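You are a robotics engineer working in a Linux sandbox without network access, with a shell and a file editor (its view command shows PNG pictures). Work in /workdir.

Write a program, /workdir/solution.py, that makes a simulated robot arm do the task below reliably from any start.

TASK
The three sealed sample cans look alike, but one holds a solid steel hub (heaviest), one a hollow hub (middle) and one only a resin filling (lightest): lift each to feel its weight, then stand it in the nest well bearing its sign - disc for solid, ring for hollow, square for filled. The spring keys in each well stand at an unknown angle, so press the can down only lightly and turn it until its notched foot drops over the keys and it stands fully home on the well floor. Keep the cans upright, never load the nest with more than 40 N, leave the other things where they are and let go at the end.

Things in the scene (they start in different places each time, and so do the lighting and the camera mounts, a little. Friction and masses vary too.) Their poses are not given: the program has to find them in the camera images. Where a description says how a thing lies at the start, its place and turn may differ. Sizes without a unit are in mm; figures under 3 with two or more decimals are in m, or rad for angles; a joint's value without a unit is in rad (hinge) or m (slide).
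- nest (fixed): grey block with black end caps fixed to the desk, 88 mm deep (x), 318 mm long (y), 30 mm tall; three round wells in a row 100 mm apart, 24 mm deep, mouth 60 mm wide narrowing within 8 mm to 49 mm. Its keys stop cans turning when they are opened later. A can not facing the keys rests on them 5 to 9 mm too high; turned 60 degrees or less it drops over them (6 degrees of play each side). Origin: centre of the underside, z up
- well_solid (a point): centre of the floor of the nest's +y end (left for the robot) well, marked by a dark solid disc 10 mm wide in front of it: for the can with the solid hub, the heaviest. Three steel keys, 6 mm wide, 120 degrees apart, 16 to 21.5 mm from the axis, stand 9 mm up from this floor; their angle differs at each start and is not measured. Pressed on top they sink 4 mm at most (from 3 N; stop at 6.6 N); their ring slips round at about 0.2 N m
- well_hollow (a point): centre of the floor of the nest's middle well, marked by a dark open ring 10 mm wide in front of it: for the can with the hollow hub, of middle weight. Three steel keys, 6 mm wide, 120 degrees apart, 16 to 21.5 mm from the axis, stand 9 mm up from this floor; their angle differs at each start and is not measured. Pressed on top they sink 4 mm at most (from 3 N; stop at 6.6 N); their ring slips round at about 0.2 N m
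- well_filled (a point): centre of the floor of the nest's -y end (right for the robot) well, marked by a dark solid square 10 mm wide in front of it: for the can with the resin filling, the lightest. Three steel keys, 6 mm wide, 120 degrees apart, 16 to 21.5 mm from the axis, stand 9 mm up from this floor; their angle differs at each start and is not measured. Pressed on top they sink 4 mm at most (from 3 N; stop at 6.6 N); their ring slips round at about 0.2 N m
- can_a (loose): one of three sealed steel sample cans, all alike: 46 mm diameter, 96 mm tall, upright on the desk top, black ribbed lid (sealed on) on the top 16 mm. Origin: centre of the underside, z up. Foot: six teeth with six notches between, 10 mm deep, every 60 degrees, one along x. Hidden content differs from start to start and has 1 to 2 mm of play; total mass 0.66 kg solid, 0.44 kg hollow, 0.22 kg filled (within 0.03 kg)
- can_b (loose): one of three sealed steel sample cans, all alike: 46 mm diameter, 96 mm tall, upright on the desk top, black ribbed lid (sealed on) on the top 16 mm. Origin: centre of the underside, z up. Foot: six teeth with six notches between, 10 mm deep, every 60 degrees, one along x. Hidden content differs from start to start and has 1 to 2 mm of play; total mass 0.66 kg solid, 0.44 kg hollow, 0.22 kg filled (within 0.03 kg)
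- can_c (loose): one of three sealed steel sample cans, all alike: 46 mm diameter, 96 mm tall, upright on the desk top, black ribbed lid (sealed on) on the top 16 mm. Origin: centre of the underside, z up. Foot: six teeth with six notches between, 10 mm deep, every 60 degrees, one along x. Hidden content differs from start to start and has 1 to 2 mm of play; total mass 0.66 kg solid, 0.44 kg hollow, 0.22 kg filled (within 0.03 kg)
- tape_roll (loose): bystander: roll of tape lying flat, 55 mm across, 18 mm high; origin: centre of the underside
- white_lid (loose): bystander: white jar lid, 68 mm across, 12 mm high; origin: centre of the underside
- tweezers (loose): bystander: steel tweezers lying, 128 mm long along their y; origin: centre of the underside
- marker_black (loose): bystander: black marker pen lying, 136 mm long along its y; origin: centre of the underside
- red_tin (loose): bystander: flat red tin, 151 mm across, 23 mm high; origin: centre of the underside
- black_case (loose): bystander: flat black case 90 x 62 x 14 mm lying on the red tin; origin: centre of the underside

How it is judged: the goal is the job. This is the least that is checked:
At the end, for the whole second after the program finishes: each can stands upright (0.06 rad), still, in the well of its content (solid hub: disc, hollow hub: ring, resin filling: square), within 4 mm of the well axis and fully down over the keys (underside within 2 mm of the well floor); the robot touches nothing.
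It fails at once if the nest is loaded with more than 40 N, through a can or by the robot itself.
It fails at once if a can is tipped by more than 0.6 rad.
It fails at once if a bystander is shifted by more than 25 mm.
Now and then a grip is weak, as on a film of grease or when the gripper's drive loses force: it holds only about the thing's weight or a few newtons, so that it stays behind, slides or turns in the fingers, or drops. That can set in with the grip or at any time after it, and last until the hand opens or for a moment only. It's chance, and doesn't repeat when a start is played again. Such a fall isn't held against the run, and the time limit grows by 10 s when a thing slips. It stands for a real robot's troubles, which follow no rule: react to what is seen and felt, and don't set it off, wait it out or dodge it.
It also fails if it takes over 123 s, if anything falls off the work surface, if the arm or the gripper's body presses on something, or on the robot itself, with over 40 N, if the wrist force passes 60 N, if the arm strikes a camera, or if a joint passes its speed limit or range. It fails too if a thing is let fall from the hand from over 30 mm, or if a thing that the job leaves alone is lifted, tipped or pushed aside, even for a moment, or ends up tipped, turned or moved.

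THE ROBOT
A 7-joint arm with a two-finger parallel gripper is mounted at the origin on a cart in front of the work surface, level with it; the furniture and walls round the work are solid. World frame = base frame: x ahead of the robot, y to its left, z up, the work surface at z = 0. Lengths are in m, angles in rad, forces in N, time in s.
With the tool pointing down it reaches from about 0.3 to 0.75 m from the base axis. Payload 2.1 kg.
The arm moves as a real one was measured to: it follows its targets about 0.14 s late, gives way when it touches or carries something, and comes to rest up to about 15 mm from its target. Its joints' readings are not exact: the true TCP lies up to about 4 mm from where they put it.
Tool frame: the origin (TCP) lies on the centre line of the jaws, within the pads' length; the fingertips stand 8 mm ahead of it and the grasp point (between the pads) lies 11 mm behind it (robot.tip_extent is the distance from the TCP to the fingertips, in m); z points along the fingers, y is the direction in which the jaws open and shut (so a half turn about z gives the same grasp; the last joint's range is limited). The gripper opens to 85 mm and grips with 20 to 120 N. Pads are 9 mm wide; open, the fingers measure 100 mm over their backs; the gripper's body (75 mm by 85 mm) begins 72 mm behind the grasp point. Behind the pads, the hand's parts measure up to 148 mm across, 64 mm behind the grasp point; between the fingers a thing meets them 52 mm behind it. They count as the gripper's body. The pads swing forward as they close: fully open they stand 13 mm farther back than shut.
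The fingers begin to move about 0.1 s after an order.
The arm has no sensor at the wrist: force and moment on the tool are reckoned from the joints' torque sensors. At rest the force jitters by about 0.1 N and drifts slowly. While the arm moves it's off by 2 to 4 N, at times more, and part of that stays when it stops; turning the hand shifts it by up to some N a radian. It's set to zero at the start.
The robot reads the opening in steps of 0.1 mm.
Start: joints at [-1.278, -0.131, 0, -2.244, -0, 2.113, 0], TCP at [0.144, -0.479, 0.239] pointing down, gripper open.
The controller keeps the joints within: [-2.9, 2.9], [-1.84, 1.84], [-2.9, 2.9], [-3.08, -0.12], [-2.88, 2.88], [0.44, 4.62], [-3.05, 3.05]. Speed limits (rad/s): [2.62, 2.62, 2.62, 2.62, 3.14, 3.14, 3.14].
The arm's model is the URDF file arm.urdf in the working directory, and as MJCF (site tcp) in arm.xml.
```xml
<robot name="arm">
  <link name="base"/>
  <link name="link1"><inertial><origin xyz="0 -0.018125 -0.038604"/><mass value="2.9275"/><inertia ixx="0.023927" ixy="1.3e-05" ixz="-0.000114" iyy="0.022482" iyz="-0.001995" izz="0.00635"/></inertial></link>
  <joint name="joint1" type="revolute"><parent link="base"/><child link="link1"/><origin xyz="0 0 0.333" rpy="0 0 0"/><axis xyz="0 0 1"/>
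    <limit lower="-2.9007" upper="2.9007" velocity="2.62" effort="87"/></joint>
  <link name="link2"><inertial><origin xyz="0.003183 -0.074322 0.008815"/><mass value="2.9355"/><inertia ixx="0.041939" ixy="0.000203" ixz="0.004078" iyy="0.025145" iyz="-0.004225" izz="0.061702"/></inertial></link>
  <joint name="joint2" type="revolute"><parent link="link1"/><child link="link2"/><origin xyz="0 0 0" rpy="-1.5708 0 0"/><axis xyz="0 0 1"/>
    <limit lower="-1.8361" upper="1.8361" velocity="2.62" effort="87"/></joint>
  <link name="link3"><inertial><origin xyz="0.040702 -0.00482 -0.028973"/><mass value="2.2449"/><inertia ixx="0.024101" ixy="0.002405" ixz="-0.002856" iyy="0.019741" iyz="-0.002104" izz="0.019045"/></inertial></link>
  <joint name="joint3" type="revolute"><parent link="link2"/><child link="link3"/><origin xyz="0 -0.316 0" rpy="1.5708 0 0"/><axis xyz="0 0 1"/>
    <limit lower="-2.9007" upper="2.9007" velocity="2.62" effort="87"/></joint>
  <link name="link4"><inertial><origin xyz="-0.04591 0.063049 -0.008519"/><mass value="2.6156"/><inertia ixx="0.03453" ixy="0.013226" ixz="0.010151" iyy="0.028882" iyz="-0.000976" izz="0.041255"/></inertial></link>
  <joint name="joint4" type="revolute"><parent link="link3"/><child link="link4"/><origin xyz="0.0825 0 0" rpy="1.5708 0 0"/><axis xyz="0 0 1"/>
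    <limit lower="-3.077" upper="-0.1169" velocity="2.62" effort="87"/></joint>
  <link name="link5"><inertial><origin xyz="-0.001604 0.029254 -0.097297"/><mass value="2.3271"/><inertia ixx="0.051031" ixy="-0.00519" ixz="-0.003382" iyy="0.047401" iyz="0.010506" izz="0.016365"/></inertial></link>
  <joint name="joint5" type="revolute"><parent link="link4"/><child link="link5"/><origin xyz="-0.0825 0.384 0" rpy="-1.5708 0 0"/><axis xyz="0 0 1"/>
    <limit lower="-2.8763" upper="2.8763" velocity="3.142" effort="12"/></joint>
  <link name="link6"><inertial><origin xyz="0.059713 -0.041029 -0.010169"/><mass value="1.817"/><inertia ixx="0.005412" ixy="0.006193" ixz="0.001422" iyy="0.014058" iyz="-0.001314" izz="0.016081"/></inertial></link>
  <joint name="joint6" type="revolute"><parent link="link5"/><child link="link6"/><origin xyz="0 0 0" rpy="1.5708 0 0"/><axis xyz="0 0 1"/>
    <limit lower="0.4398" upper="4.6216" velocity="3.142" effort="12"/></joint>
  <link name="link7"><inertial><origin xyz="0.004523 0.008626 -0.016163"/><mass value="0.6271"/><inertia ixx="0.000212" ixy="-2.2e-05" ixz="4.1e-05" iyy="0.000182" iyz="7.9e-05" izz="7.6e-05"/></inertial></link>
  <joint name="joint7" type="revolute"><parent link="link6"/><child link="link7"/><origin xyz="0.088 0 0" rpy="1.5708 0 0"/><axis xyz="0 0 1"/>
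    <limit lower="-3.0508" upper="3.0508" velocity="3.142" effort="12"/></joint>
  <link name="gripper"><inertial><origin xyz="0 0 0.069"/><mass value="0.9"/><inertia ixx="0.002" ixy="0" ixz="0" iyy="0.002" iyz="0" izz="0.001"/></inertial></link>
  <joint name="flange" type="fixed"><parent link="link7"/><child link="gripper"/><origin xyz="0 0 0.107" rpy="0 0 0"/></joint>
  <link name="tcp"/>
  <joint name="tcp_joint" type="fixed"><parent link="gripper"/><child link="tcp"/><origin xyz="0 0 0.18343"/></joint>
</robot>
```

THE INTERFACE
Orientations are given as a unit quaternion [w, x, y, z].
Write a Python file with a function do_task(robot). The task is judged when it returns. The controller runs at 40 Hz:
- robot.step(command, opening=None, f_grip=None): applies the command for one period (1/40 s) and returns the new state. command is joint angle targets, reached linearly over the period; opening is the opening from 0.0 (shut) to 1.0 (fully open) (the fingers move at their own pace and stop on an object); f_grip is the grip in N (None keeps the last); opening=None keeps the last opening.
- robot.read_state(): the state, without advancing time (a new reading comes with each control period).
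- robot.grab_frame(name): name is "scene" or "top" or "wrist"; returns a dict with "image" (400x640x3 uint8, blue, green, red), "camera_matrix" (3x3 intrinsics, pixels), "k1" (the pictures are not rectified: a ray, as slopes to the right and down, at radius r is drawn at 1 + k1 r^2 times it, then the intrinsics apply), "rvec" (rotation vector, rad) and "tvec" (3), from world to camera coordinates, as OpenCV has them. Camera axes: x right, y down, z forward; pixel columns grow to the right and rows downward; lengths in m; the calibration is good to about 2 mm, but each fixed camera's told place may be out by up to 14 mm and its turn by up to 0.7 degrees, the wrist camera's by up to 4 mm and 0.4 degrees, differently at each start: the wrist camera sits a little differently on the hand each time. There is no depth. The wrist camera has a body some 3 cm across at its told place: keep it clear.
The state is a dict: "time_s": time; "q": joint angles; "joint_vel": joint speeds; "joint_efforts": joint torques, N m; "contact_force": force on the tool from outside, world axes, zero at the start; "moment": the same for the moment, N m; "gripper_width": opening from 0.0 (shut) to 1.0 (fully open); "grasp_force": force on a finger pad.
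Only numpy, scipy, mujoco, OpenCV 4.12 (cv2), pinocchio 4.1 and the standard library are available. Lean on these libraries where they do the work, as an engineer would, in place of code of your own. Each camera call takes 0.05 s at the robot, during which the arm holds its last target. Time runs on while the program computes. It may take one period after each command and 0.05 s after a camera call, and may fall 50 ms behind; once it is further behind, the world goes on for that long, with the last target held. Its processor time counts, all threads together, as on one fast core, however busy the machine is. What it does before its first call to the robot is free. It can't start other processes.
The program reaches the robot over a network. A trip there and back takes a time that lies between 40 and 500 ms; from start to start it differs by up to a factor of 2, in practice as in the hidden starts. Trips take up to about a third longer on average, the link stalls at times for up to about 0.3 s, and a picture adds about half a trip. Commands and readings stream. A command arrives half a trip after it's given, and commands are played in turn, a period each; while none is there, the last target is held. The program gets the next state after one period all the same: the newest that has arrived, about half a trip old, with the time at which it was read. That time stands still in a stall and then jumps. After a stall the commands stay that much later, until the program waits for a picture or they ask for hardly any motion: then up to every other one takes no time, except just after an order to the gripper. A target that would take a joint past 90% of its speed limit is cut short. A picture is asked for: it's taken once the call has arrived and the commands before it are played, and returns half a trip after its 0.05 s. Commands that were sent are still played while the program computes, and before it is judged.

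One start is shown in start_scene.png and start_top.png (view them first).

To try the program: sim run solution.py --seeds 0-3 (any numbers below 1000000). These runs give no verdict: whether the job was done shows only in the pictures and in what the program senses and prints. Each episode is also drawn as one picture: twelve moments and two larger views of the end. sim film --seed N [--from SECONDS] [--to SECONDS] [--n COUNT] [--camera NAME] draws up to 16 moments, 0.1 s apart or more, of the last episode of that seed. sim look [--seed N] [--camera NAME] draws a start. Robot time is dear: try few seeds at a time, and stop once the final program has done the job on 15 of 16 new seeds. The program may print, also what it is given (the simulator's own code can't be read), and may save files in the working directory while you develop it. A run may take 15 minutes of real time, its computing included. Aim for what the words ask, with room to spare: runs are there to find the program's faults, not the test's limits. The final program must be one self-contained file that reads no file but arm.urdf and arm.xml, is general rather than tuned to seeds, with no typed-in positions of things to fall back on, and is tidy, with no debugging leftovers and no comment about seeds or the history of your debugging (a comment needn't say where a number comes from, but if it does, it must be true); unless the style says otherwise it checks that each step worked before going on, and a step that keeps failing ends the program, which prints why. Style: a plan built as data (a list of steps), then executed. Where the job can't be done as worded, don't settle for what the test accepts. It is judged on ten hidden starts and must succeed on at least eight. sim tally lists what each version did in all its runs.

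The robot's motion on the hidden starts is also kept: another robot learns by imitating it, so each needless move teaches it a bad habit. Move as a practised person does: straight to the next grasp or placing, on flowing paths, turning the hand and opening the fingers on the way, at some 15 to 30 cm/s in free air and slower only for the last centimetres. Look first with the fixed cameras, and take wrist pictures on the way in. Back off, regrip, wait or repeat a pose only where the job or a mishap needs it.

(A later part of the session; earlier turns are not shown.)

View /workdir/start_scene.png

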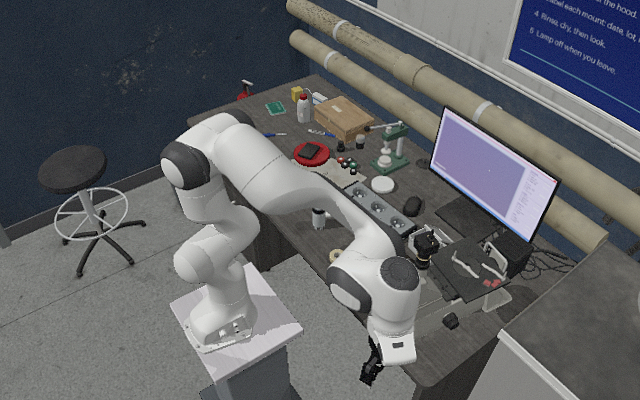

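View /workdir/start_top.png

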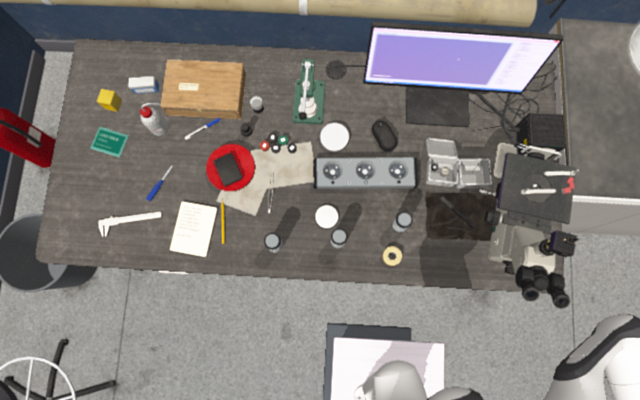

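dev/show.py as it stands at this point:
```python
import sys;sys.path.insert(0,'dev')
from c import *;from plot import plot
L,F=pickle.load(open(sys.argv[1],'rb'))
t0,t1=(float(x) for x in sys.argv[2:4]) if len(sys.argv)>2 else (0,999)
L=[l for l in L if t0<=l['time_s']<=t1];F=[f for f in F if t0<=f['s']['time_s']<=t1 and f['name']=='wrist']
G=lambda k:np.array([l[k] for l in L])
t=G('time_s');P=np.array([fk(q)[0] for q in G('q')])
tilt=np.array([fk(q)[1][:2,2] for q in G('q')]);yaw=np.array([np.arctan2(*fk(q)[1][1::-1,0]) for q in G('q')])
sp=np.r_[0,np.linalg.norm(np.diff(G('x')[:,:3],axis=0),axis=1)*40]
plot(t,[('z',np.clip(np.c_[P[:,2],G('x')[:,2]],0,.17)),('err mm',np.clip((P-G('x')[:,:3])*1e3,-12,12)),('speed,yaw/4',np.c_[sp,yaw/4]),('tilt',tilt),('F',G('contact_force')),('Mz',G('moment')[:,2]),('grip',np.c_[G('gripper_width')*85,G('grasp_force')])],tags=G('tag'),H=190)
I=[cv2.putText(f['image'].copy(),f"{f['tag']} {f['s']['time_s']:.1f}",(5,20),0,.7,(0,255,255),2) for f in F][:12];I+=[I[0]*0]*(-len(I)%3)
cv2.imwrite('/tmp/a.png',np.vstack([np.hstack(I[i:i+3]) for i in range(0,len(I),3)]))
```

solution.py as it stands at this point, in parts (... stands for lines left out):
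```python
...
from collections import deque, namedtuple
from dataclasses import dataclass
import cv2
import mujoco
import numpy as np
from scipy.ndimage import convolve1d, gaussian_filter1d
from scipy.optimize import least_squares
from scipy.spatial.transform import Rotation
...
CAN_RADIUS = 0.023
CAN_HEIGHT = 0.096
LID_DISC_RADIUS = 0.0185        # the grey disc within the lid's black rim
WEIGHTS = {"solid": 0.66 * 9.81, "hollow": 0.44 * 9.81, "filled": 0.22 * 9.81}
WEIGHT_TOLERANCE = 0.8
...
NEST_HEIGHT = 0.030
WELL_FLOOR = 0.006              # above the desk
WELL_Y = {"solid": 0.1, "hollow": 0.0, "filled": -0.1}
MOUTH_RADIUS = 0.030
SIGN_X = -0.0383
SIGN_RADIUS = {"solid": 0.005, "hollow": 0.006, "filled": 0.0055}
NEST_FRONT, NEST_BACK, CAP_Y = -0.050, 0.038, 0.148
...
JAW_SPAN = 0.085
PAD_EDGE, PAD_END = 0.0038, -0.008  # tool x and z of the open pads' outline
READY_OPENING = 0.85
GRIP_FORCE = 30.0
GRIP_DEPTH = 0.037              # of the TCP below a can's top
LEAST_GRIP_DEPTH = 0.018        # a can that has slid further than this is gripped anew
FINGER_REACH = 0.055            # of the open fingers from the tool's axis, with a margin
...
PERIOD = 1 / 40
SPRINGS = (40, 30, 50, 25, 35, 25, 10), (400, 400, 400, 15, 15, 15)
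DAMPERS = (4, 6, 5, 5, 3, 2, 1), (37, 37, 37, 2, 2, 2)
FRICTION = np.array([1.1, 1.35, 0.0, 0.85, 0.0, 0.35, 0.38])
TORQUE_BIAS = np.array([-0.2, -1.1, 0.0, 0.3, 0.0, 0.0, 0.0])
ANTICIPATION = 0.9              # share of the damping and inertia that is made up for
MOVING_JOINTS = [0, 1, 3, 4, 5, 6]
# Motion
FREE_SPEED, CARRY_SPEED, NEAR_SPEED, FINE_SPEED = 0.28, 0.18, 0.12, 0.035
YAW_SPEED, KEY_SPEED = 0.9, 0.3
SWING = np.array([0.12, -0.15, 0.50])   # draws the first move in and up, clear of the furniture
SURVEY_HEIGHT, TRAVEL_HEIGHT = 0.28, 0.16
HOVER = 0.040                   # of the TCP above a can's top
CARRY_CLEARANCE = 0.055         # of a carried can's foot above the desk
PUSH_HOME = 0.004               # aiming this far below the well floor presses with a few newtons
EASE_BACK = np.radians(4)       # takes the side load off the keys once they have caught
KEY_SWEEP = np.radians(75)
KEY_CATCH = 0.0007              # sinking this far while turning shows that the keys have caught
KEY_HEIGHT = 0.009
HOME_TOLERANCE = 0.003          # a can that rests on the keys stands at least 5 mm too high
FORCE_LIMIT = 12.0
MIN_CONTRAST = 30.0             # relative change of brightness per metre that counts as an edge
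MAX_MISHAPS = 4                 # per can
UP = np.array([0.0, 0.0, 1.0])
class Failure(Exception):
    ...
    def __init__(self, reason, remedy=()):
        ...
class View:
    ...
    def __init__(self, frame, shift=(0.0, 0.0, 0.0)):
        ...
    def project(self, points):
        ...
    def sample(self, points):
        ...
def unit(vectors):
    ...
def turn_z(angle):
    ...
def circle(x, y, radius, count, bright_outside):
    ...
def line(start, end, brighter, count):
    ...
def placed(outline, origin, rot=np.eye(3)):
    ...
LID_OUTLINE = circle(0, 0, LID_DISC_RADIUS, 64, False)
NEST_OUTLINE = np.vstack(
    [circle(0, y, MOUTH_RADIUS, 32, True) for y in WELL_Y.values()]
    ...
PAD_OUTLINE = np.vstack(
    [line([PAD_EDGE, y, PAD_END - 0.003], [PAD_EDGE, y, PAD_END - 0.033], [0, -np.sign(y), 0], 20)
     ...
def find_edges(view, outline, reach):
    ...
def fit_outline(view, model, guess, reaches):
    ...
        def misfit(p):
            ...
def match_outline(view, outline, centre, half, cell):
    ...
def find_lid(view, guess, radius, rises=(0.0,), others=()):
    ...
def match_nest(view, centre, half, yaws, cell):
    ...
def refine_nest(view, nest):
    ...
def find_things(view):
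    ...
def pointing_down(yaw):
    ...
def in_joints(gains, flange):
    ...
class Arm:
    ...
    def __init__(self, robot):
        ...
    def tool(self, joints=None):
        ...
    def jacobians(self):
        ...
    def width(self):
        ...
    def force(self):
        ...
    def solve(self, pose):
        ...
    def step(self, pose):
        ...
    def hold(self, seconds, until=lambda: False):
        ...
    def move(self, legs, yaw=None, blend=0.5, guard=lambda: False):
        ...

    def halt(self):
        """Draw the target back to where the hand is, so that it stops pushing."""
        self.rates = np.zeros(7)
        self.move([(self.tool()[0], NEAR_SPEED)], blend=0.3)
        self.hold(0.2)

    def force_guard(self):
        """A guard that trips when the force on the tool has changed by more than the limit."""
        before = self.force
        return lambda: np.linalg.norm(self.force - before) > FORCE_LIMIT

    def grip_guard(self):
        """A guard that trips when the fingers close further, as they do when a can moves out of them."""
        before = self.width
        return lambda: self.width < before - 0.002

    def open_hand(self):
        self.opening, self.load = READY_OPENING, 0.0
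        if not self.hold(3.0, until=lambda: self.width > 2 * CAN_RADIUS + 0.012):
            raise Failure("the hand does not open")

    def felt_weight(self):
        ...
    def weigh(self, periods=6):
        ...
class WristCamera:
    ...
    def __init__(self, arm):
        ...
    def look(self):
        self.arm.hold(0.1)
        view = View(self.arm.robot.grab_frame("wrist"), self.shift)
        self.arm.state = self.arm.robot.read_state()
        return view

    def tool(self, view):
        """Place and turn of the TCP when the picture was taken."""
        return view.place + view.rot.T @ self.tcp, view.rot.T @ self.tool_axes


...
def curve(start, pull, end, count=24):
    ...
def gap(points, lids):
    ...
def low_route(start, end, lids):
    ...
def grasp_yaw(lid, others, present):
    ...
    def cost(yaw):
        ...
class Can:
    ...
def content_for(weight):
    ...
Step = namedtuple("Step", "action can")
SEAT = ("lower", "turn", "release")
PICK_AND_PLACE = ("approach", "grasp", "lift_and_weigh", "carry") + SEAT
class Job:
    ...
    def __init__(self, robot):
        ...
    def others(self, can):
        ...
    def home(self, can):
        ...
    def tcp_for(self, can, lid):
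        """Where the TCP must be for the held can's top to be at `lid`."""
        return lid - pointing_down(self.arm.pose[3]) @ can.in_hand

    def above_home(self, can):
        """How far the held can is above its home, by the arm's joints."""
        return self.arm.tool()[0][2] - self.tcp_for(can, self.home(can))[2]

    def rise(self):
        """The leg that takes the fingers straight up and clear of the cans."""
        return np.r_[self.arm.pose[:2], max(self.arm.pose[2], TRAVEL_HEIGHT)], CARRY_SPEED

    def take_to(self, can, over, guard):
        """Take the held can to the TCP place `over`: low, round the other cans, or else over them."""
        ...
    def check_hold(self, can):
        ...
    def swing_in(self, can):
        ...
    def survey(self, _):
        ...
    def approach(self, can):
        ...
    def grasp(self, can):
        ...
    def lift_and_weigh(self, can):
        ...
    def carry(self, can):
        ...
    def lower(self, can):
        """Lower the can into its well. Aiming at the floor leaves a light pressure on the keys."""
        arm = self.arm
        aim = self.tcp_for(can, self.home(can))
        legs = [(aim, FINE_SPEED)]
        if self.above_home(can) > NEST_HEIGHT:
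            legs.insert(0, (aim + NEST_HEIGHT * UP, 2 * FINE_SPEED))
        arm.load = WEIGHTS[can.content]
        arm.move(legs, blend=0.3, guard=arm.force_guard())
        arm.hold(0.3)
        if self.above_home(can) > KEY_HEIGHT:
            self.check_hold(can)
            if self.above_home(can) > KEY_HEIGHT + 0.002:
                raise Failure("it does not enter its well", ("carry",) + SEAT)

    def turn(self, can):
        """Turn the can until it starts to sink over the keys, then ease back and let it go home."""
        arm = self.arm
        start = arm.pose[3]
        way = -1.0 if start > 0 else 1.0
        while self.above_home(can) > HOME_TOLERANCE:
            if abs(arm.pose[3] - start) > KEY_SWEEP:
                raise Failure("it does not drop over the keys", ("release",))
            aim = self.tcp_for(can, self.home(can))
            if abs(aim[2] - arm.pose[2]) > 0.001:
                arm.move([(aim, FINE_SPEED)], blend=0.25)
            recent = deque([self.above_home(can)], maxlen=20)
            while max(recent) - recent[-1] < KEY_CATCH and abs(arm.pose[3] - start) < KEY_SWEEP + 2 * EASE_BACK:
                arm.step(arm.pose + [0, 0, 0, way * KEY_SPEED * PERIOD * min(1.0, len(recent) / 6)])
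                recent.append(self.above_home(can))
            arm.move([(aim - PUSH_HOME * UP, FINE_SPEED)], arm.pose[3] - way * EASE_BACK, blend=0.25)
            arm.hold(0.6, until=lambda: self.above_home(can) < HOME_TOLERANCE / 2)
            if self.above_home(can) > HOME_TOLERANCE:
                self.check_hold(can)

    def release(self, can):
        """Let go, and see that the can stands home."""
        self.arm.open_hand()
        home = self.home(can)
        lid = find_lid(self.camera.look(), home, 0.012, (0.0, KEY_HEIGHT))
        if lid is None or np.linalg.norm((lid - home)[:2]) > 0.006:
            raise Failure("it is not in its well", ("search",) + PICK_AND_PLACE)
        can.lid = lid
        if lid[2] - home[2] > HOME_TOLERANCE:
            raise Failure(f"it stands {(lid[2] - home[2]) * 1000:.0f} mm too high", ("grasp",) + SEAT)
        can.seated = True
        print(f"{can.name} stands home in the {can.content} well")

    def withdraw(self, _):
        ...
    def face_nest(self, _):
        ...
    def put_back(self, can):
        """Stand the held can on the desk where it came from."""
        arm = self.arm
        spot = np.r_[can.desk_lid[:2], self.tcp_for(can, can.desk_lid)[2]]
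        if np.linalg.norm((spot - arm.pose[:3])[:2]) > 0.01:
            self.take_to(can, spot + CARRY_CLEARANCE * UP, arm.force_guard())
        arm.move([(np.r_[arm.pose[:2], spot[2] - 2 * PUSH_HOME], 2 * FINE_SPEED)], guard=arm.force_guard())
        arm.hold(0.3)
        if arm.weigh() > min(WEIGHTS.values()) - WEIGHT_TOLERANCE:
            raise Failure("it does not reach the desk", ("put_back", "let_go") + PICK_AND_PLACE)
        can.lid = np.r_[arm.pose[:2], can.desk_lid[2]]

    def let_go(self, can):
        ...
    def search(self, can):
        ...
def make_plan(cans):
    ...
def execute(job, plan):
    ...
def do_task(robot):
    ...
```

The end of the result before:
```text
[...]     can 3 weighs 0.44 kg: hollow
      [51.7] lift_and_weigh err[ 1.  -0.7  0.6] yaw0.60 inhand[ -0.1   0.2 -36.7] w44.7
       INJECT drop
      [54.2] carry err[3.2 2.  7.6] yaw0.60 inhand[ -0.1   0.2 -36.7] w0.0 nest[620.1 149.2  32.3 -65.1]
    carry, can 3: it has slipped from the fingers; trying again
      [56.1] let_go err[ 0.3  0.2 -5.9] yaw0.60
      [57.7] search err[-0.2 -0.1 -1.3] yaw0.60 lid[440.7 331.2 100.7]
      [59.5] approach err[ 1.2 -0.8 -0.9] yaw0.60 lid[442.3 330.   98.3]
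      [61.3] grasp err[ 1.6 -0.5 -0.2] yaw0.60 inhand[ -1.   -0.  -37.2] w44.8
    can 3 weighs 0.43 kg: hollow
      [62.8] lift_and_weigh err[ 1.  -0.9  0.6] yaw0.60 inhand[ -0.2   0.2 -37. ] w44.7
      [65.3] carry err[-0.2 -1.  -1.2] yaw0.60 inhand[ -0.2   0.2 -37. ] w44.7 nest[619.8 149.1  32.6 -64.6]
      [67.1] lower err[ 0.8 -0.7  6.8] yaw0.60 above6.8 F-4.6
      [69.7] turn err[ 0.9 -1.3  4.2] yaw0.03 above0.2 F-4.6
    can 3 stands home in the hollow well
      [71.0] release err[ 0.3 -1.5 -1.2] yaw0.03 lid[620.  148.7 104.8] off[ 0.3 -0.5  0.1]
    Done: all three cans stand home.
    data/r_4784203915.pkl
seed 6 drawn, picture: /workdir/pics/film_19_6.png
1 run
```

```bash
cd /workdir; python dev/show.py data/r_4674084338.pkl 39 73; cp /tmp/p.png /tmp/p1.png; python dev/show.py data/r_4784203915.pkl 12 23
```

View /tmp/p1.png

View /tmp/p.png

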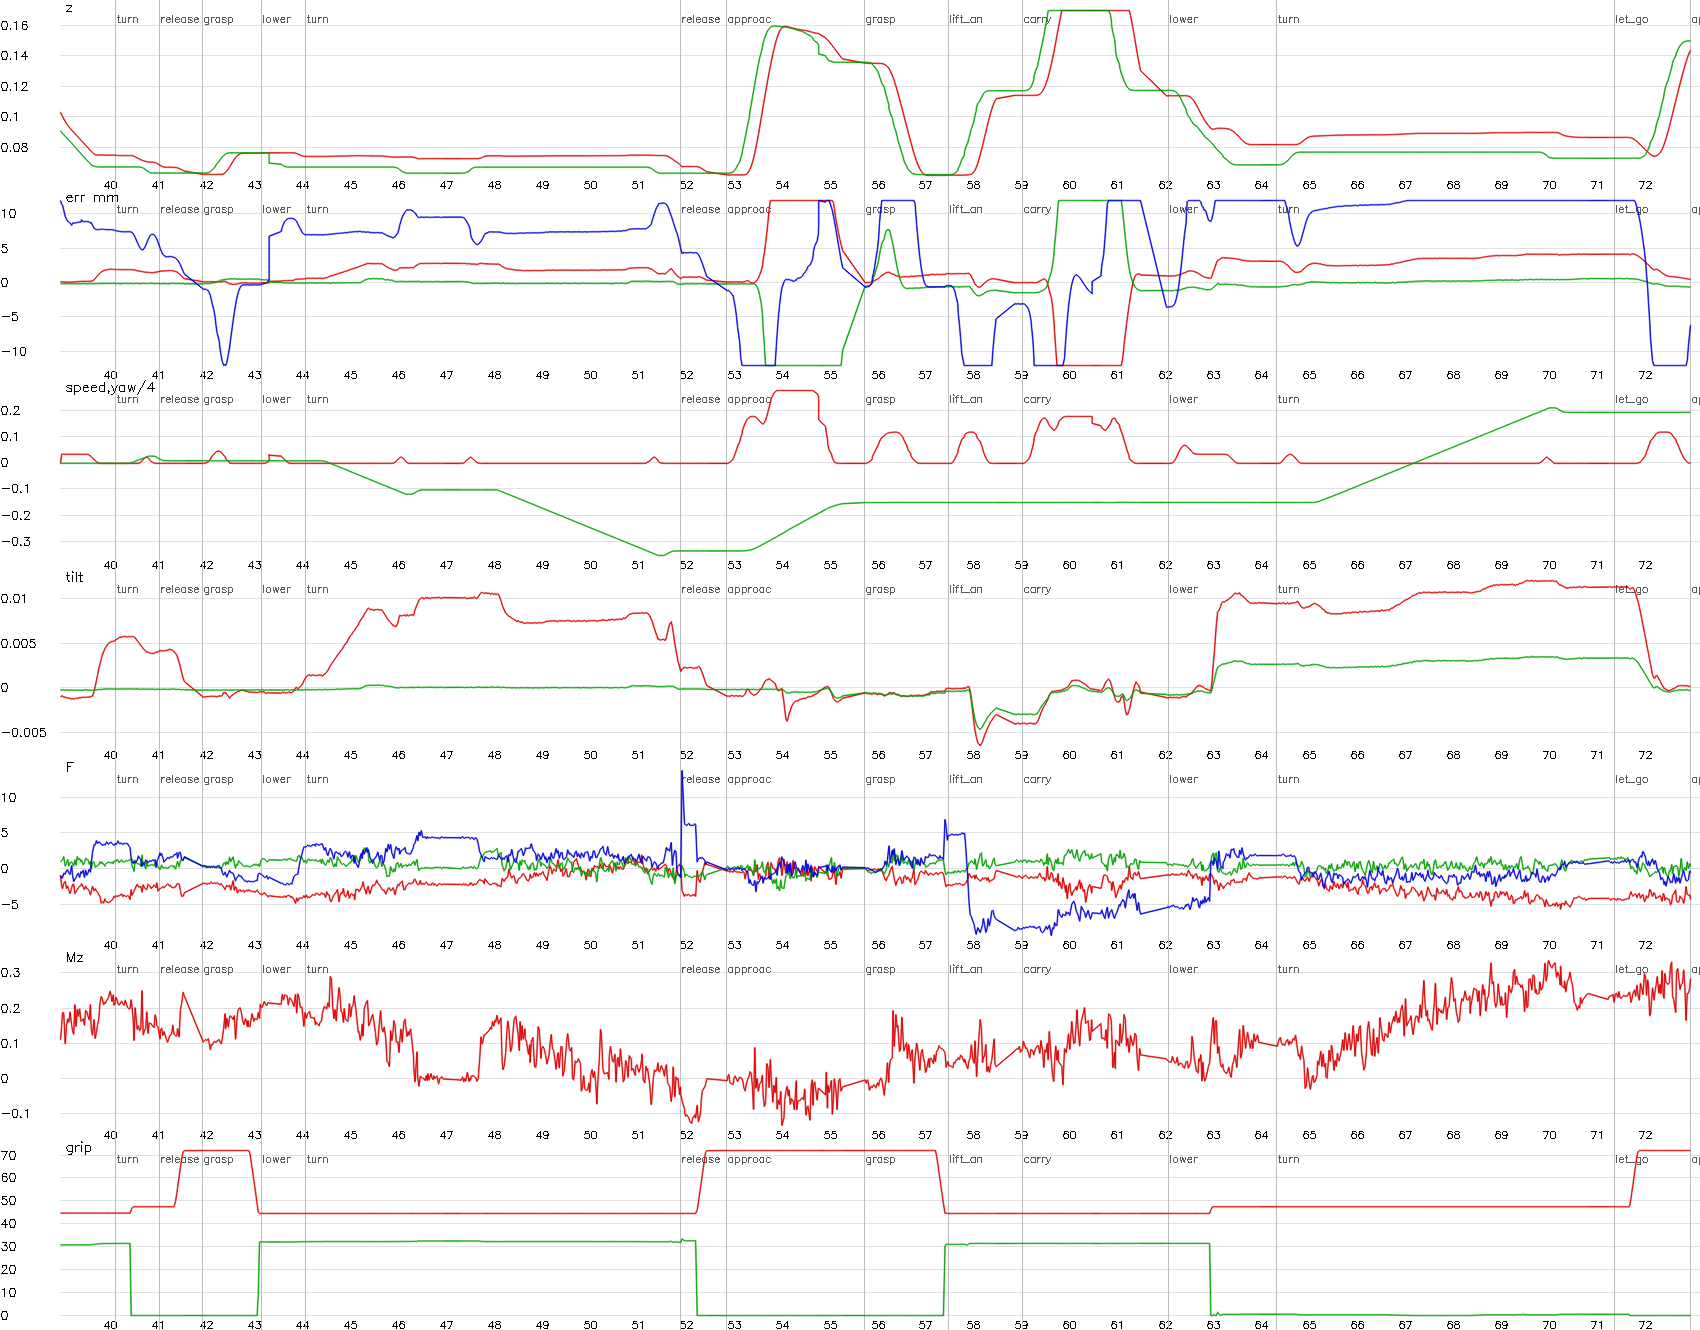

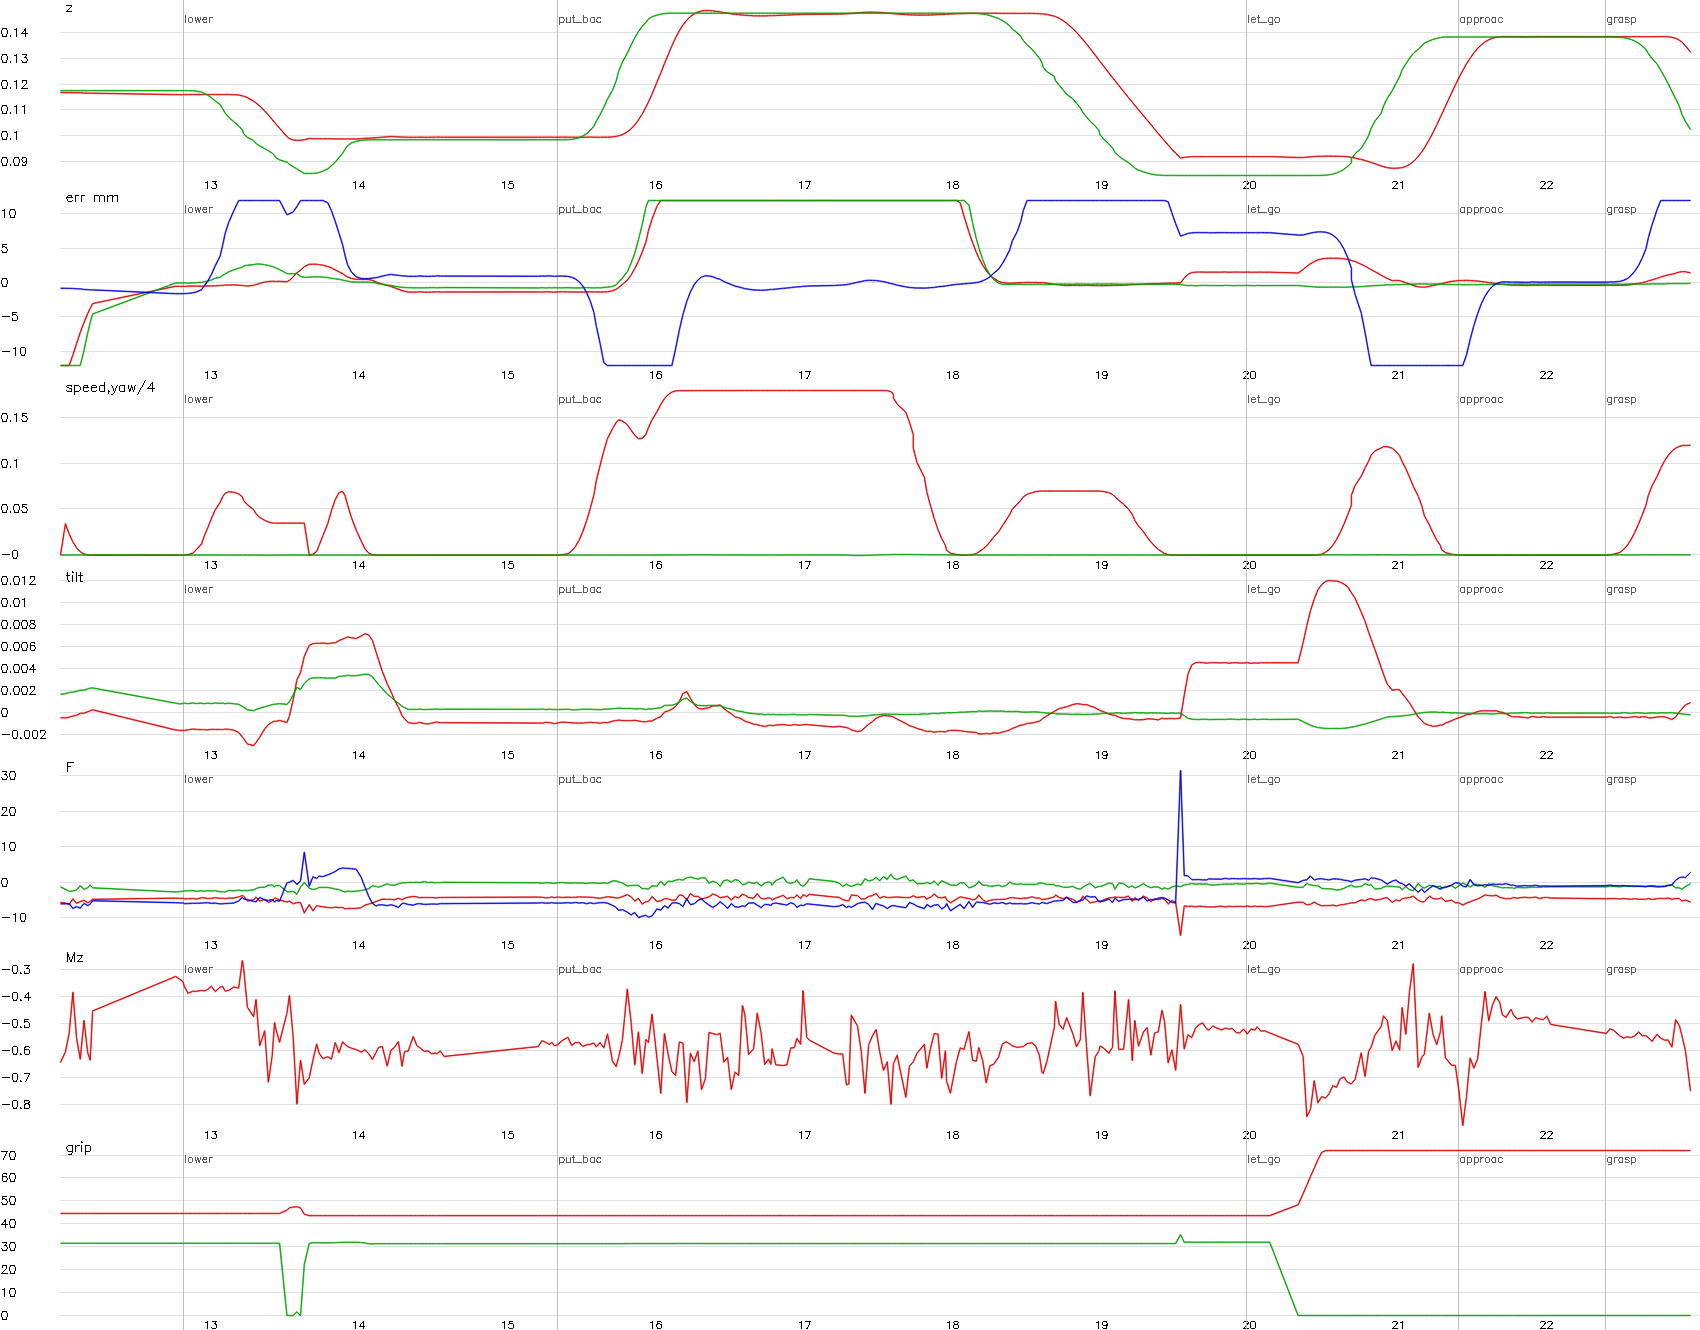

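```bash
cd /workdir; python - <<'E'
s=open('solution.py').read()
def rep(a,b):
    global s
    assert s.count(a)==1,a
    s=s.replace(a,b)
def between(a,b,new):
    global s
    i=s.index(a);j=s.index(b,i);s=s[:i]+new+s[j:]
between('    def force_guard','    def grip_guard','''    def force_guard(self):
        """A guard that trips when the force on the tool stays changed by more than the limit."""
        before, recent = self.force, deque([0.0], maxlen=3)

        def tripped():
            recent.append(np.linalg.norm(self.force - before))
            return min(recent) > FORCE_LIMIT

        return tripped

''')
rep('''                return view
        if self.arm.weigh()''','''                return view
            if can.content and self.in_well(can, lid):
                raise Failure("it has slipped into its well", ("release",))
        if self.arm.weigh()''')
rep('''    def rise(self):''','''    def in_well(self, can, lid):
        offset = lid - self.home(can)
        return np.linalg.norm(offset[:2]) < 0.006 and offset[2] < 2 * KEY_HEIGHT

    def rise(self):''')
rep('if lid is None or np.linalg.norm((lid - home)[:2]) > 0.006:','if lid is None or not self.in_well(can, lid):')
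rep('''        print(f"{can.name} stands home in the {can.content} well")''','''        print(f"{can.name} stands home in the {can.content} well, off by {np.round((lid - home) * 1000, 1)} mm")''')
between('PUSH_HOME =','EASE_BACK','''PRESS = 0.0015                  # aiming this far below the well floor puts about 6 N on the keys
PUSH_HOME = 0.003               # and this much more sends the can home once they have caught
''')
rep('''"""Lower the can into its well. Aiming at the floor leaves a light pressure on the keys."""
        arm = self.arm
        aim = self.tcp_for(can, self.home(can))''','''"""Lower the can into its well until it presses lightly on the keys."""
        arm = self.arm
        aim = self.tcp_for(can, self.home(can) - PRESS * UP)''')
rep('''            aim = self.tcp_for(can, self.home(can))
''','''            aim = self.tcp_for(can, self.home(can) - PRESS * UP)
''')
rep('''        arm.move([(np.r_[arm.pose[:2], spot[2] - 2 * PUSH_HOME], 2 * FINE_SPEED)], guard=arm.force_guard())
''','''        arm.move([(np.r_[arm.pose[:2], min(arm.pose[2], spot[2] + 0.02)], NEAR_SPEED),
                  (np.r_[arm.pose[:2], spot[2] - 0.008], FINE_SPEED)], guard=arm.force_guard())
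''')
open('solution.py','w').write(s)
E
(cat solution.py dev/wrap.py dev/inj.py; echo "_SHIFT=1;_FAULTS={'slide':('can 2','lower',15,4),'fall':('can 3','lower',8,999)}") > dev/i1.py
sim run dev/i1.py --seeds 12; sed -n 1,75p solution.py; awk 'length>120' solution.py
```

```text
seed 12: ran (81.07 s, 0.37 s of it while the program computed)
  peaks (forces smoothed over 0.04 s; joint_speed as a share of its limit): {'wrist_N': 9.64, 'joint_speed': 0.39}
  printed:
      [4.2] swing_in err[-16.6  -7.5   8.9] yaw0.00
      [4.8] survey err[-0.9  0.7 -1. ] yaw0.00 nest[ 578.8  205.1   33.9 -155.9] shift[-0.7  1.4  2.5]
      [6.7] approach err[0.1 1.  0.1] yaw0.00 lid[465.6 -13.   97.7]
      [8.5] grasp err[0.9 0.5 0.9] yaw0.00 inhand[ -0.9   0.  -36.1] w44.8
    can 1 weighs 0.66 kg: solid
      [10.1] lift_and_weigh err[-1.4  0.3 -2.6] yaw0.00 inhand[ -0.2   0.  -36.1] w44.8
      [13.2] carry err[-0.5  0.1 -1.4] yaw0.00 inhand[ -0.2   0.1 -36.1] w44.8 nest[ 578.8  205.1   33.9 -155.9]
    carry, can 1: it has shifted in the fingers; trying again
      [17.7] put_back err[ 1.  -0.6  8.1] yaw0.00
      [19.4] let_go err[ 0.2 -0.5 -5.8] yaw0.00
      [20.5] approach err[-0.3 -0.5 -0.1] yaw0.00 lid[465.3 -14.   97.8]
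      [22.3] grasp err[ 0.9 -0.2  0.6] yaw0.00 inhand[ -0.8  -0.  -36.4] w44.8
    can 1 weighs 0.65 kg: solid
      [23.9] lift_and_weigh err[ 0.5 -0.2  1.7] yaw0.00 inhand[ -0.2   0.  -36.4] w44.7
      [26.9] carry err[-0.4 -0.1 -1.5] yaw0.00 inhand[ -0.1   0.1 -36.2] w44.7 nest[ 578.3  202.5   33.3 -152.3]
      [28.7] lower err[ 0.9 -0.6  8.6] yaw0.00 above7.1 F-5.3
      [31.9] turn err[0.5 0.8 5.7] yaw0.77 above1.2 F-6.6
    can 1 stands home in the solid well, off by [ 1.1 -0.1  1. ] mm
      [33.1] release err[-0.1 -0.2 -1.6] yaw0.77 lid[594.6 301.2 104.7] off[ 1.1 -0.1  1. ]
      [35.6] approach err[ 0.6 -0.2 -0.1] yaw0.60 lid[432.   99.4  97.7]
      [37.6] grasp err[ 0.5 -0.2  0.7] yaw0.60 inhand[ -0.3  -0.  -36.3] w44.8
    can 2 weighs 0.41 kg: hollow
      [39.2] lift_and_weigh err[ 0.6 -0.2  1.5] yaw0.60 inhand[ -0.1   0.  -36.3] w44.7
      [41.3] carry err[-0.3 -0.4 -1.3] yaw0.60 inhand[ -0.    0.1 -36.2] w44.7 nest[ 579.3  202.5   32.3 -154.2]
       INJECT slide
      [44.3] lower err[-1.2 -0.3  4.5] yaw0.60 above9.8 F-1.2
      [50.3] turn err[ 0.1 -0.5  5.8] yaw-0.13 above1.3 F-3.5
    can 2 stands home in the hollow well, off by [0.3 1.4 0.8] mm
      [51.2] release err[-0.8 -1.  -1.4] yaw-0.13 lid[579.6 203.9 104.5] off[0.3 1.4 0.8]
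      [53.5] approach err[ 1.5 -0.6 -0.8] yaw-0.13 lid[376.4 290.4  97.7]
      [55.4] grasp err[ 1.6 -0.6  0.3] yaw-0.13 inhand[ -1.7  -0.  -36.7] w44.8
    can 3 weighs 0.20 kg: filled
      [56.9] lift_and_weigh err[2.4 0.1 4.8] yaw-0.13 inhand[ -0.2   0.2 -36.6] w44.7
      [59.5] carry err[-0.3 -0.7 -1. ] yaw-0.13 inhand[ -0.2   0.2 -36.5] w44.7 nest[ 579.8  202.5   31.8 -155.5]
       INJECT fall
      [61.3] lower err[ 2.2 -0.2  3.7] yaw-0.13 above2.2 F-2.6
      [61.3] turn err[ 2.2 -0.2  3.7] yaw-0.13 above2.2 F-2.6
      [62.3] release err[ 0.4 -0.5 -0.6] yaw-0.13 lid[565.  103.3 113.2] off[ 0.6 -0.4  9.5]
    release, can 3: it stands 9 mm too high; trying again
      [63.6] grasp err[ 0.2 -0.2  0. ] yaw-0.13 inhand[ -0.3  -0.  -37. ] w44.7
      [64.5] lower err[ 2.3 -0.3  4.7] yaw-0.13 above3.2 F-2.8
      [69.8] turn err[ 1.1 -0.3  6. ] yaw1.25 above1.5 F-3.8
      [71.1] release err[ 0.3 -0.4 -0.7] yaw1.25 lid[565.2 101.8 113.2] off[ 0.9 -1.9  9.5]
    release, can 3: it stands 10 mm too high; trying again
      [72.4] grasp err[ 0.5 -0.2  0.1] yaw1.25 inhand[  0.   -0.  -36.9] w44.8
      [73.3] lower err[ 1.4 -1.7  8. ] yaw1.25 above6.5 F-5.4
      [76.9] turn err[ 0.8 -0.2  5.3] yaw0.39 above0.8 F-5.9
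    can 3 stands home in the filled well, off by [1.5 0.2 0.5] mm
      [78.3] release err[-0.3 -0.2 -1.1] yaw0.39 lid[565.9 103.9 104.2] off[1.5 0.2 0.5]
    Done: all three cans stand home.
    data/r_5008922160.pkl
seed 12 drawn, picture: /workdir/pics/film_20_12.png
1 run
"""Weigh three sample cans and seat each in the nest well that bears its sign.

The top camera finds the nest and the cans, and the job is then laid out as a list of steps.
The wrist camera sharpens each place on the way in. Every step checks its own result; after a
mishap the remaining steps for that can are replaced by a remedy.

A pose is (x, y, z, yaw) of the TCP, with the tool pointing down. Units are m, rad, N and s.
"""
from collections import deque, namedtuple
from dataclasses import dataclass

import cv2
import mujoco
import numpy as np
from scipy.ndimage import convolve1d, gaussian_filter1d
from scipy.optimize import least_squares
from scipy.spatial.transform import Rotation

# Cans
CAN_RADIUS = 0.023
CAN_HEIGHT = 0.096
LID_DISC_RADIUS = 0.0185        # the grey disc within the lid's black rim
WEIGHTS = {"solid": 0.66 * 9.81, "hollow": 0.44 * 9.81, "filled": 0.22 * 9.81}
WEIGHT_TOLERANCE = 0.8

# Nest, in a frame at the centre of the middle well's mouth
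NEST_HEIGHT = 0.030
WELL_FLOOR = 0.006              # above the desk
WELL_Y = {"solid": 0.1, "hollow": 0.0, "filled": -0.1}
MOUTH_RADIUS = 0.030
SIGN_X = -0.0383
SIGN_RADIUS = {"solid": 0.005, "hollow": 0.006, "filled": 0.0055}
NEST_FRONT, NEST_BACK, CAP_Y = -0.050, 0.038, 0.148

# Hand
JAW_SPAN = 0.085
PAD_EDGE, PAD_END = 0.0038, -0.008  # tool x and z of the open pads' outline
READY_OPENING = 0.85
GRIP_FORCE = 30.0
GRIP_DEPTH = 0.037              # of the TCP below a can's top
LEAST_GRIP_DEPTH = 0.018        # a can that has slid further than this is gripped anew
FINGER_REACH = 0.055            # of the open fingers from the tool's axis, with a margin

# Arm: springs and dampers at the joints and at the flange, and dry friction in the joints
PERIOD = 1 / 40
SPRINGS = (40, 30, 50, 25, 35, 25, 10), (400, 400, 400, 15, 15, 15)
DAMPERS = (4, 6, 5, 5, 3, 2, 1), (37, 37, 37, 2, 2, 2)
FRICTION = np.array([1.1, 1.35, 0.0, 0.85, 0.0, 0.35, 0.38])
TORQUE_BIAS = np.array([-0.2, -1.1, 0.0, 0.3, 0.0, 0.0, 0.0])
ANTICIPATION = 0.9              # share of the damping and inertia that is made up for
MOVING_JOINTS = [0, 1, 3, 4, 5, 6]

# Motion
FREE_SPEED, CARRY_SPEED, NEAR_SPEED, FINE_SPEED = 0.28, 0.18, 0.12, 0.035
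YAW_SPEED, KEY_SPEED = 0.9, 0.3
SWING = np.array([0.12, -0.15, 0.50])   # draws the first move in and up, clear of the furniture
SURVEY_HEIGHT, TRAVEL_HEIGHT = 0.28, 0.16
HOVER = 0.040                   # of the TCP above a can's top
CARRY_CLEARANCE = 0.055         # of a carried can's foot above the desk
PRESS = 0.0015                  # aiming this far below the well floor puts about 6 N on the keys
PUSH_HOME = 0.003               # and this much more sends the can home once they have caught
EASE_BACK = np.radians(4)       # takes the side load off the keys once they have caught
KEY_SWEEP = np.radians(75)
KEY_CATCH = 0.0007              # sinking this far while turning shows that the keys have caught
KEY_HEIGHT = 0.009
HOME_TOLERANCE = 0.003          # a can that rests on the keys stands at least 5 mm too high
FORCE_LIMIT = 12.0

MIN_CONTRAST = 30.0             # relative change of brightness per metre that counts as an edge
MAX_MISHAPS = 4                 # per can
UP = np.array([0.0, 0.0, 1.0])


class Failure(Exception):
    """A step did not work. `remedy` names the steps that put it right, if there are any."""
```

```bash
cd /workdir; python dev/show.py data/r_5008922160.pkl 41 78
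```

View /tmp/p.png

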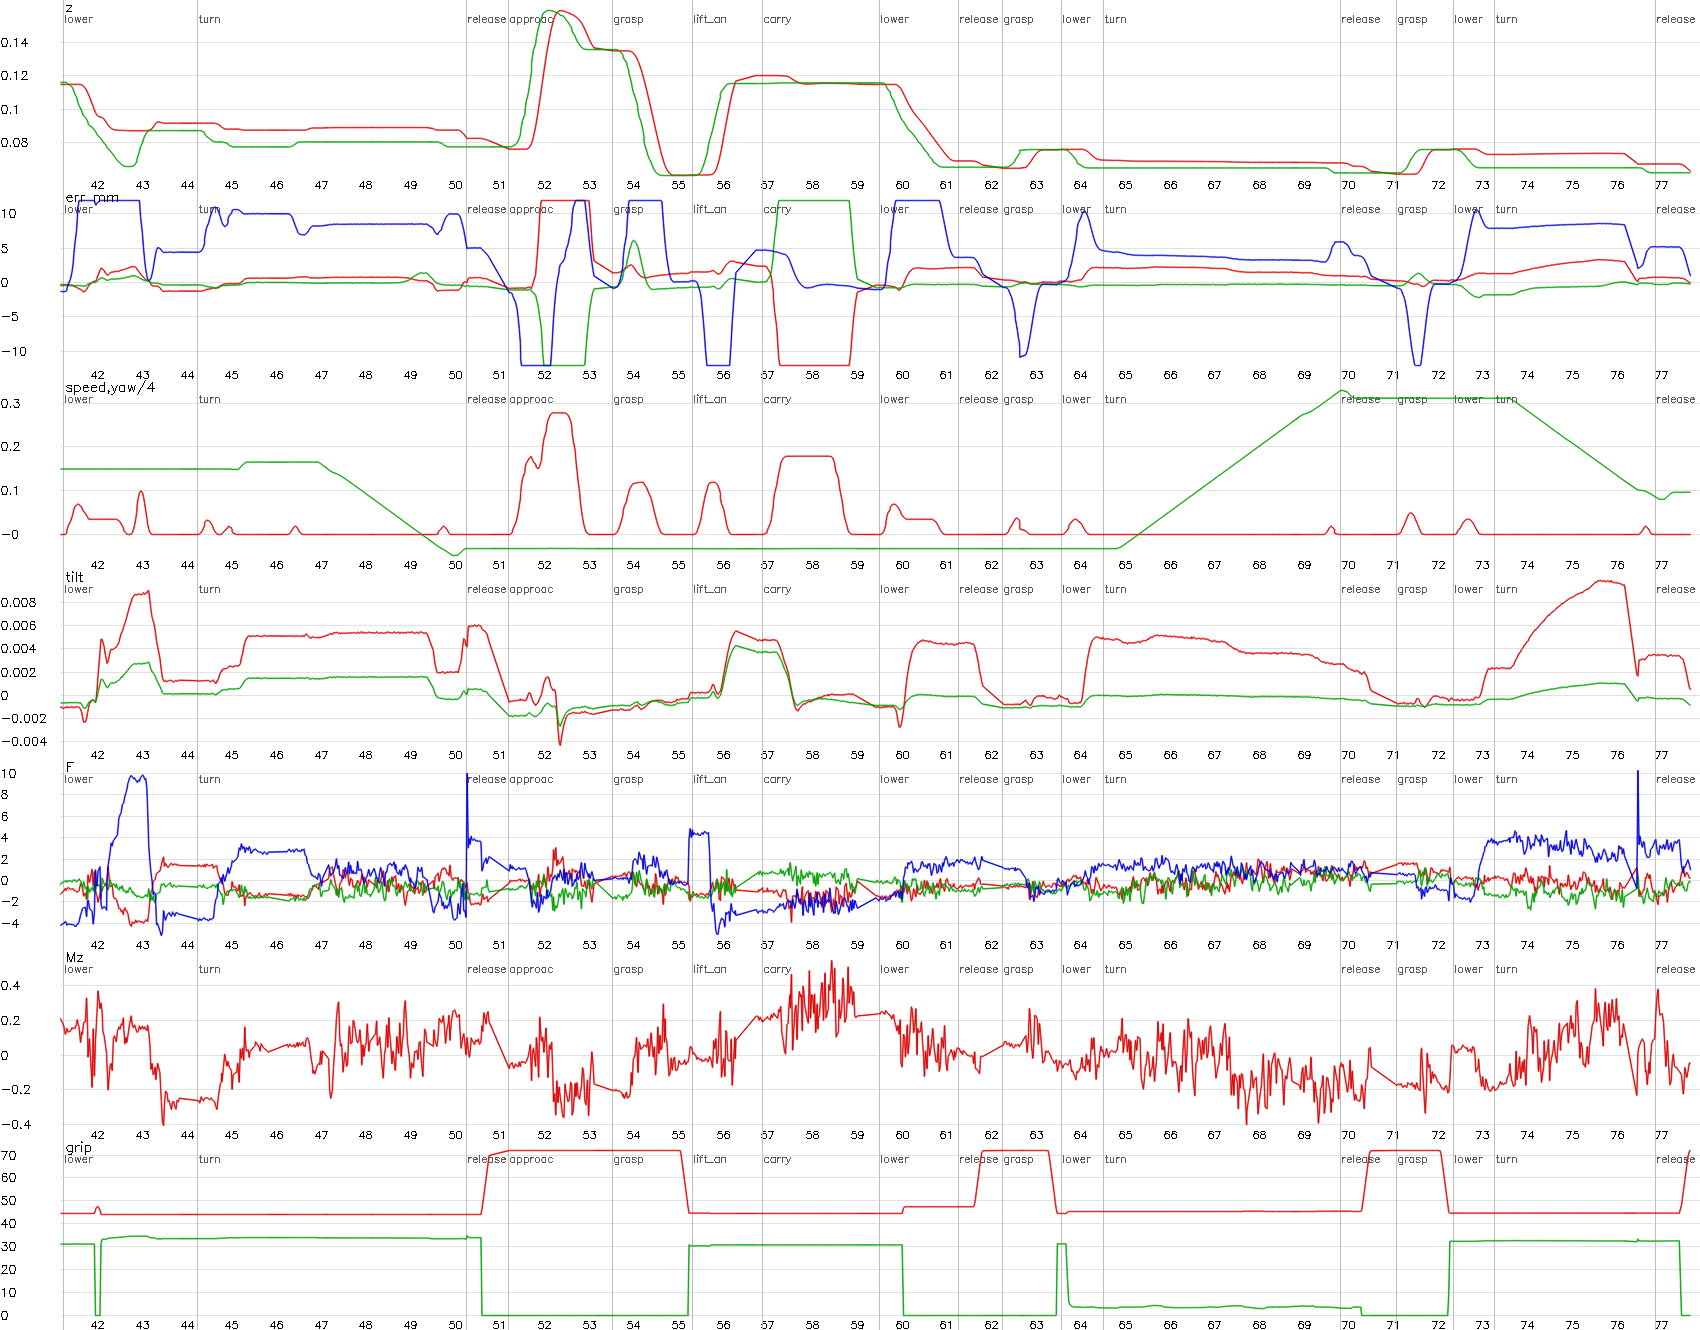

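```bash
cd /workdir; python - <<'E'
s=open('solution.py').read()
def rep(a,b):
    global s
    assert s.count(a)==1,a
    s=s.replace(a,b)
rep('''                arm.move([(aim, FINE_SPEED)], blend=0.25)
''','''                arm.move([(aim, FINE_SPEED)], blend=0.25)
                arm.hold(0.4)
''')
rep('''                arm.step(arm.pose + [0, 0, 0, way''','''                if arm.state["grasp_force"] < GRIP_FORCE / 4:
                    raise Failure("the grip has gone slack", ("release",))
                arm.step(arm.pose + [0, 0, 0, way''')
rep('MAX_MISHAPS = 4 ','MAX_MISHAPS = 6 ')
open('solution.py','w').write(s)
E
sim run solution.py --seeds 100-103; sim run solution.py --seeds 104-107
```

```text
seed 100: ran (53.82 s, 0.25 s of it while the program computed)
  peaks (forces smoothed over 0.04 s; joint_speed as a share of its limit): {'wrist_N': 9.26, 'joint_speed': 0.41}
  printed:
    can 1 weighs 0.63 kg: solid
    can 1 stands home in the solid well, off by [ 1.1 -0.6  1.4] mm
    can 2 weighs 0.20 kg: filled
    can 2 stands home in the filled well, off by [ 1.4 -0.8  0.5] mm
    can 3 weighs 0.44 kg: hollow
    can 3 stands home in the hollow well, off by [ 1.1 -1.2 -0.4] mm
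    Done: all three cans stand home.
seed 101: ran (49.66 s, 0.25 s of it while the program computed)
  peaks (forces smoothed over 0.04 s; joint_speed as a share of its limit): {'wrist_N': 8.08, 'joint_speed': 0.4}
  printed:
    can 1 weighs 0.43 kg: hollow
    can 1 stands home in the hollow well, off by [ 0.8 -0.9  1.2] mm
    can 2 weighs 0.21 kg: filled
    can 2 stands home in the filled well, off by [ 1.3 -1.   0.4] mm
    can 3 weighs 0.67 kg: solid
    can 3 stands home in the solid well, off by [ 1.6 -1.   0.4] mm
    Done: all three cans stand home.
seed 102: ran (48.04 s, 0.26 s of it while the program computed)
  peaks (forces smoothed over 0.04 s; joint_speed as a share of its limit): {'wrist_N': 8.03, 'joint_speed': 0.35}
  printed:
    can 1 weighs 0.20 kg: filled
    can 1 stands home in the filled well, off by [ 2.1 -0.9 -0. ] mm
    can 2 weighs 0.67 kg: solid
    can 2 stands home in the solid well, off by [ 1.8 -0.3  0.6] mm
    can 3 weighs 0.41 kg: hollow
    can 3 stands home in the hollow well, off by [ 0.5 -0.4  0.2] mm
    Done: all three cans stand home.
seed 103: ran (51.45 s, 0.24 s of it while the program computed)
  peaks (forces smoothed over 0.04 s; joint_speed as a share of its limit): {'wrist_N': 7.7, 'joint_speed': 0.38}
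  printed:
    can 1 weighs 0.20 kg: filled
    can 1 stands home in the filled well, off by [ 1.3 -0.8  1.3] mm
    can 2 weighs 0.63 kg: solid
    can 2 stands home in the solid well, off by [ 1.6 -0.6  0.8] mm
    can 3 weighs 0.42 kg: hollow
    can 3 stands home in the hollow well, off by [ 0.8 -0.8  0.2] mm
    Done: all three cans stand home.
seed 100 drawn, picture: /workdir/pics/film_24_100.png
seed 101 drawn, picture: /workdir/pics/film_24_101.png
seed 102 drawn, picture: /workdir/pics/film_24_102.png
seed 103 drawn, picture: /workdir/pics/film_24_103.png
4 run
seed 104: ran (51.65 s, 0.28 s of it while the program computed)
  peaks (forces smoothed over 0.04 s; joint_speed as a share of its limit): {'wrist_N': 7.76, 'joint_speed': 0.42}
  printed:
    can 1 weighs 0.63 kg: solid
    can 1 stands home in the solid well, off by [ 0.3 -1.7  1.1] mm
    can 2 weighs 0.42 kg: hollow
    can 2 stands home in the hollow well, off by [ 1.1 -1.1  0.5] mm
    can 3 weighs 0.21 kg: filled
    turn, can 3: it does not drop over the keys; trying again
    release, can 3: it stands 9 mm too high; trying again
    can 3 stands home in the filled well, off by [ 1.1 -1.2  0.2] mm
    Done: all three cans stand home.
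seed 105: ran (47.75 s, 0.32 s of it while the program computed)
  peaks (forces smoothed over 0.04 s; joint_speed as a share of its limit): {'wrist_N': 7.81, 'joint_speed': 0.4}
  printed:
    can 1 weighs 0.64 kg: solid
    can 1 stands home in the solid well, off by [ 0.9 -1.3  0.5] mm
    can 2 weighs 0.43 kg: hollow
    can 2 stands home in the hollow well, off by [ 1.7 -0.9  0.4] mm
    can 3 weighs 0.20 kg: filled
    can 3 stands home in the filled well, off by [ 1.  -0.4  0.1] mm
    Done: all three cans stand home.
seed 106: ran (49.3 s, 0.25 s of it while the program computed)
  peaks (forces smoothed over 0.04 s; joint_speed as a share of its limit): {'wrist_N': 7.7, 'joint_speed': 0.36}
  printed:
    can 1 weighs 0.45 kg: hollow
    can 1 stands home in the hollow well, off by [ 1.1 -0.7  0.7] mm
    can 2 weighs 0.21 kg: filled
    can 2 stands home in the filled well, off by [ 1.1 -0.1  0.9] mm
    can 3 weighs 0.64 kg: solid
    can 3 stands home in the solid well, off by [ 1.4 -0.5  0.7] mm
    Done: all three cans stand home.
seed 107: ran (46.88 s, 0.28 s of it while the program computed)
  peaks (forces smoothed over 0.04 s; joint_speed as a share of its limit): {'wrist_N': 7.68, 'joint_speed': 0.34}
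  printed:
    can 1 weighs 0.20 kg: filled
    can 1 stands home in the filled well, off by [ 1.1 -0.5 -0.3] mm
    can 2 weighs 0.62 kg: solid
    can 2 stands home in the solid well, off by [ 1.  -0.2  0.4] mm
    can 3 weighs 0.41 kg: hollow
    can 3 stands home in the hollow well, off by [ 1.1 -0.   0.4] mm
    Done: all three cans stand home.
seed 104 drawn, picture: /workdir/pics/film_28_104.png
seed 105 drawn, picture: /workdir/pics/film_28_105.png
seed 106 drawn, picture: /workdir/pics/film_28_106.png
seed 107 drawn, picture: /workdir/pics/film_28_107.png
4 run
```

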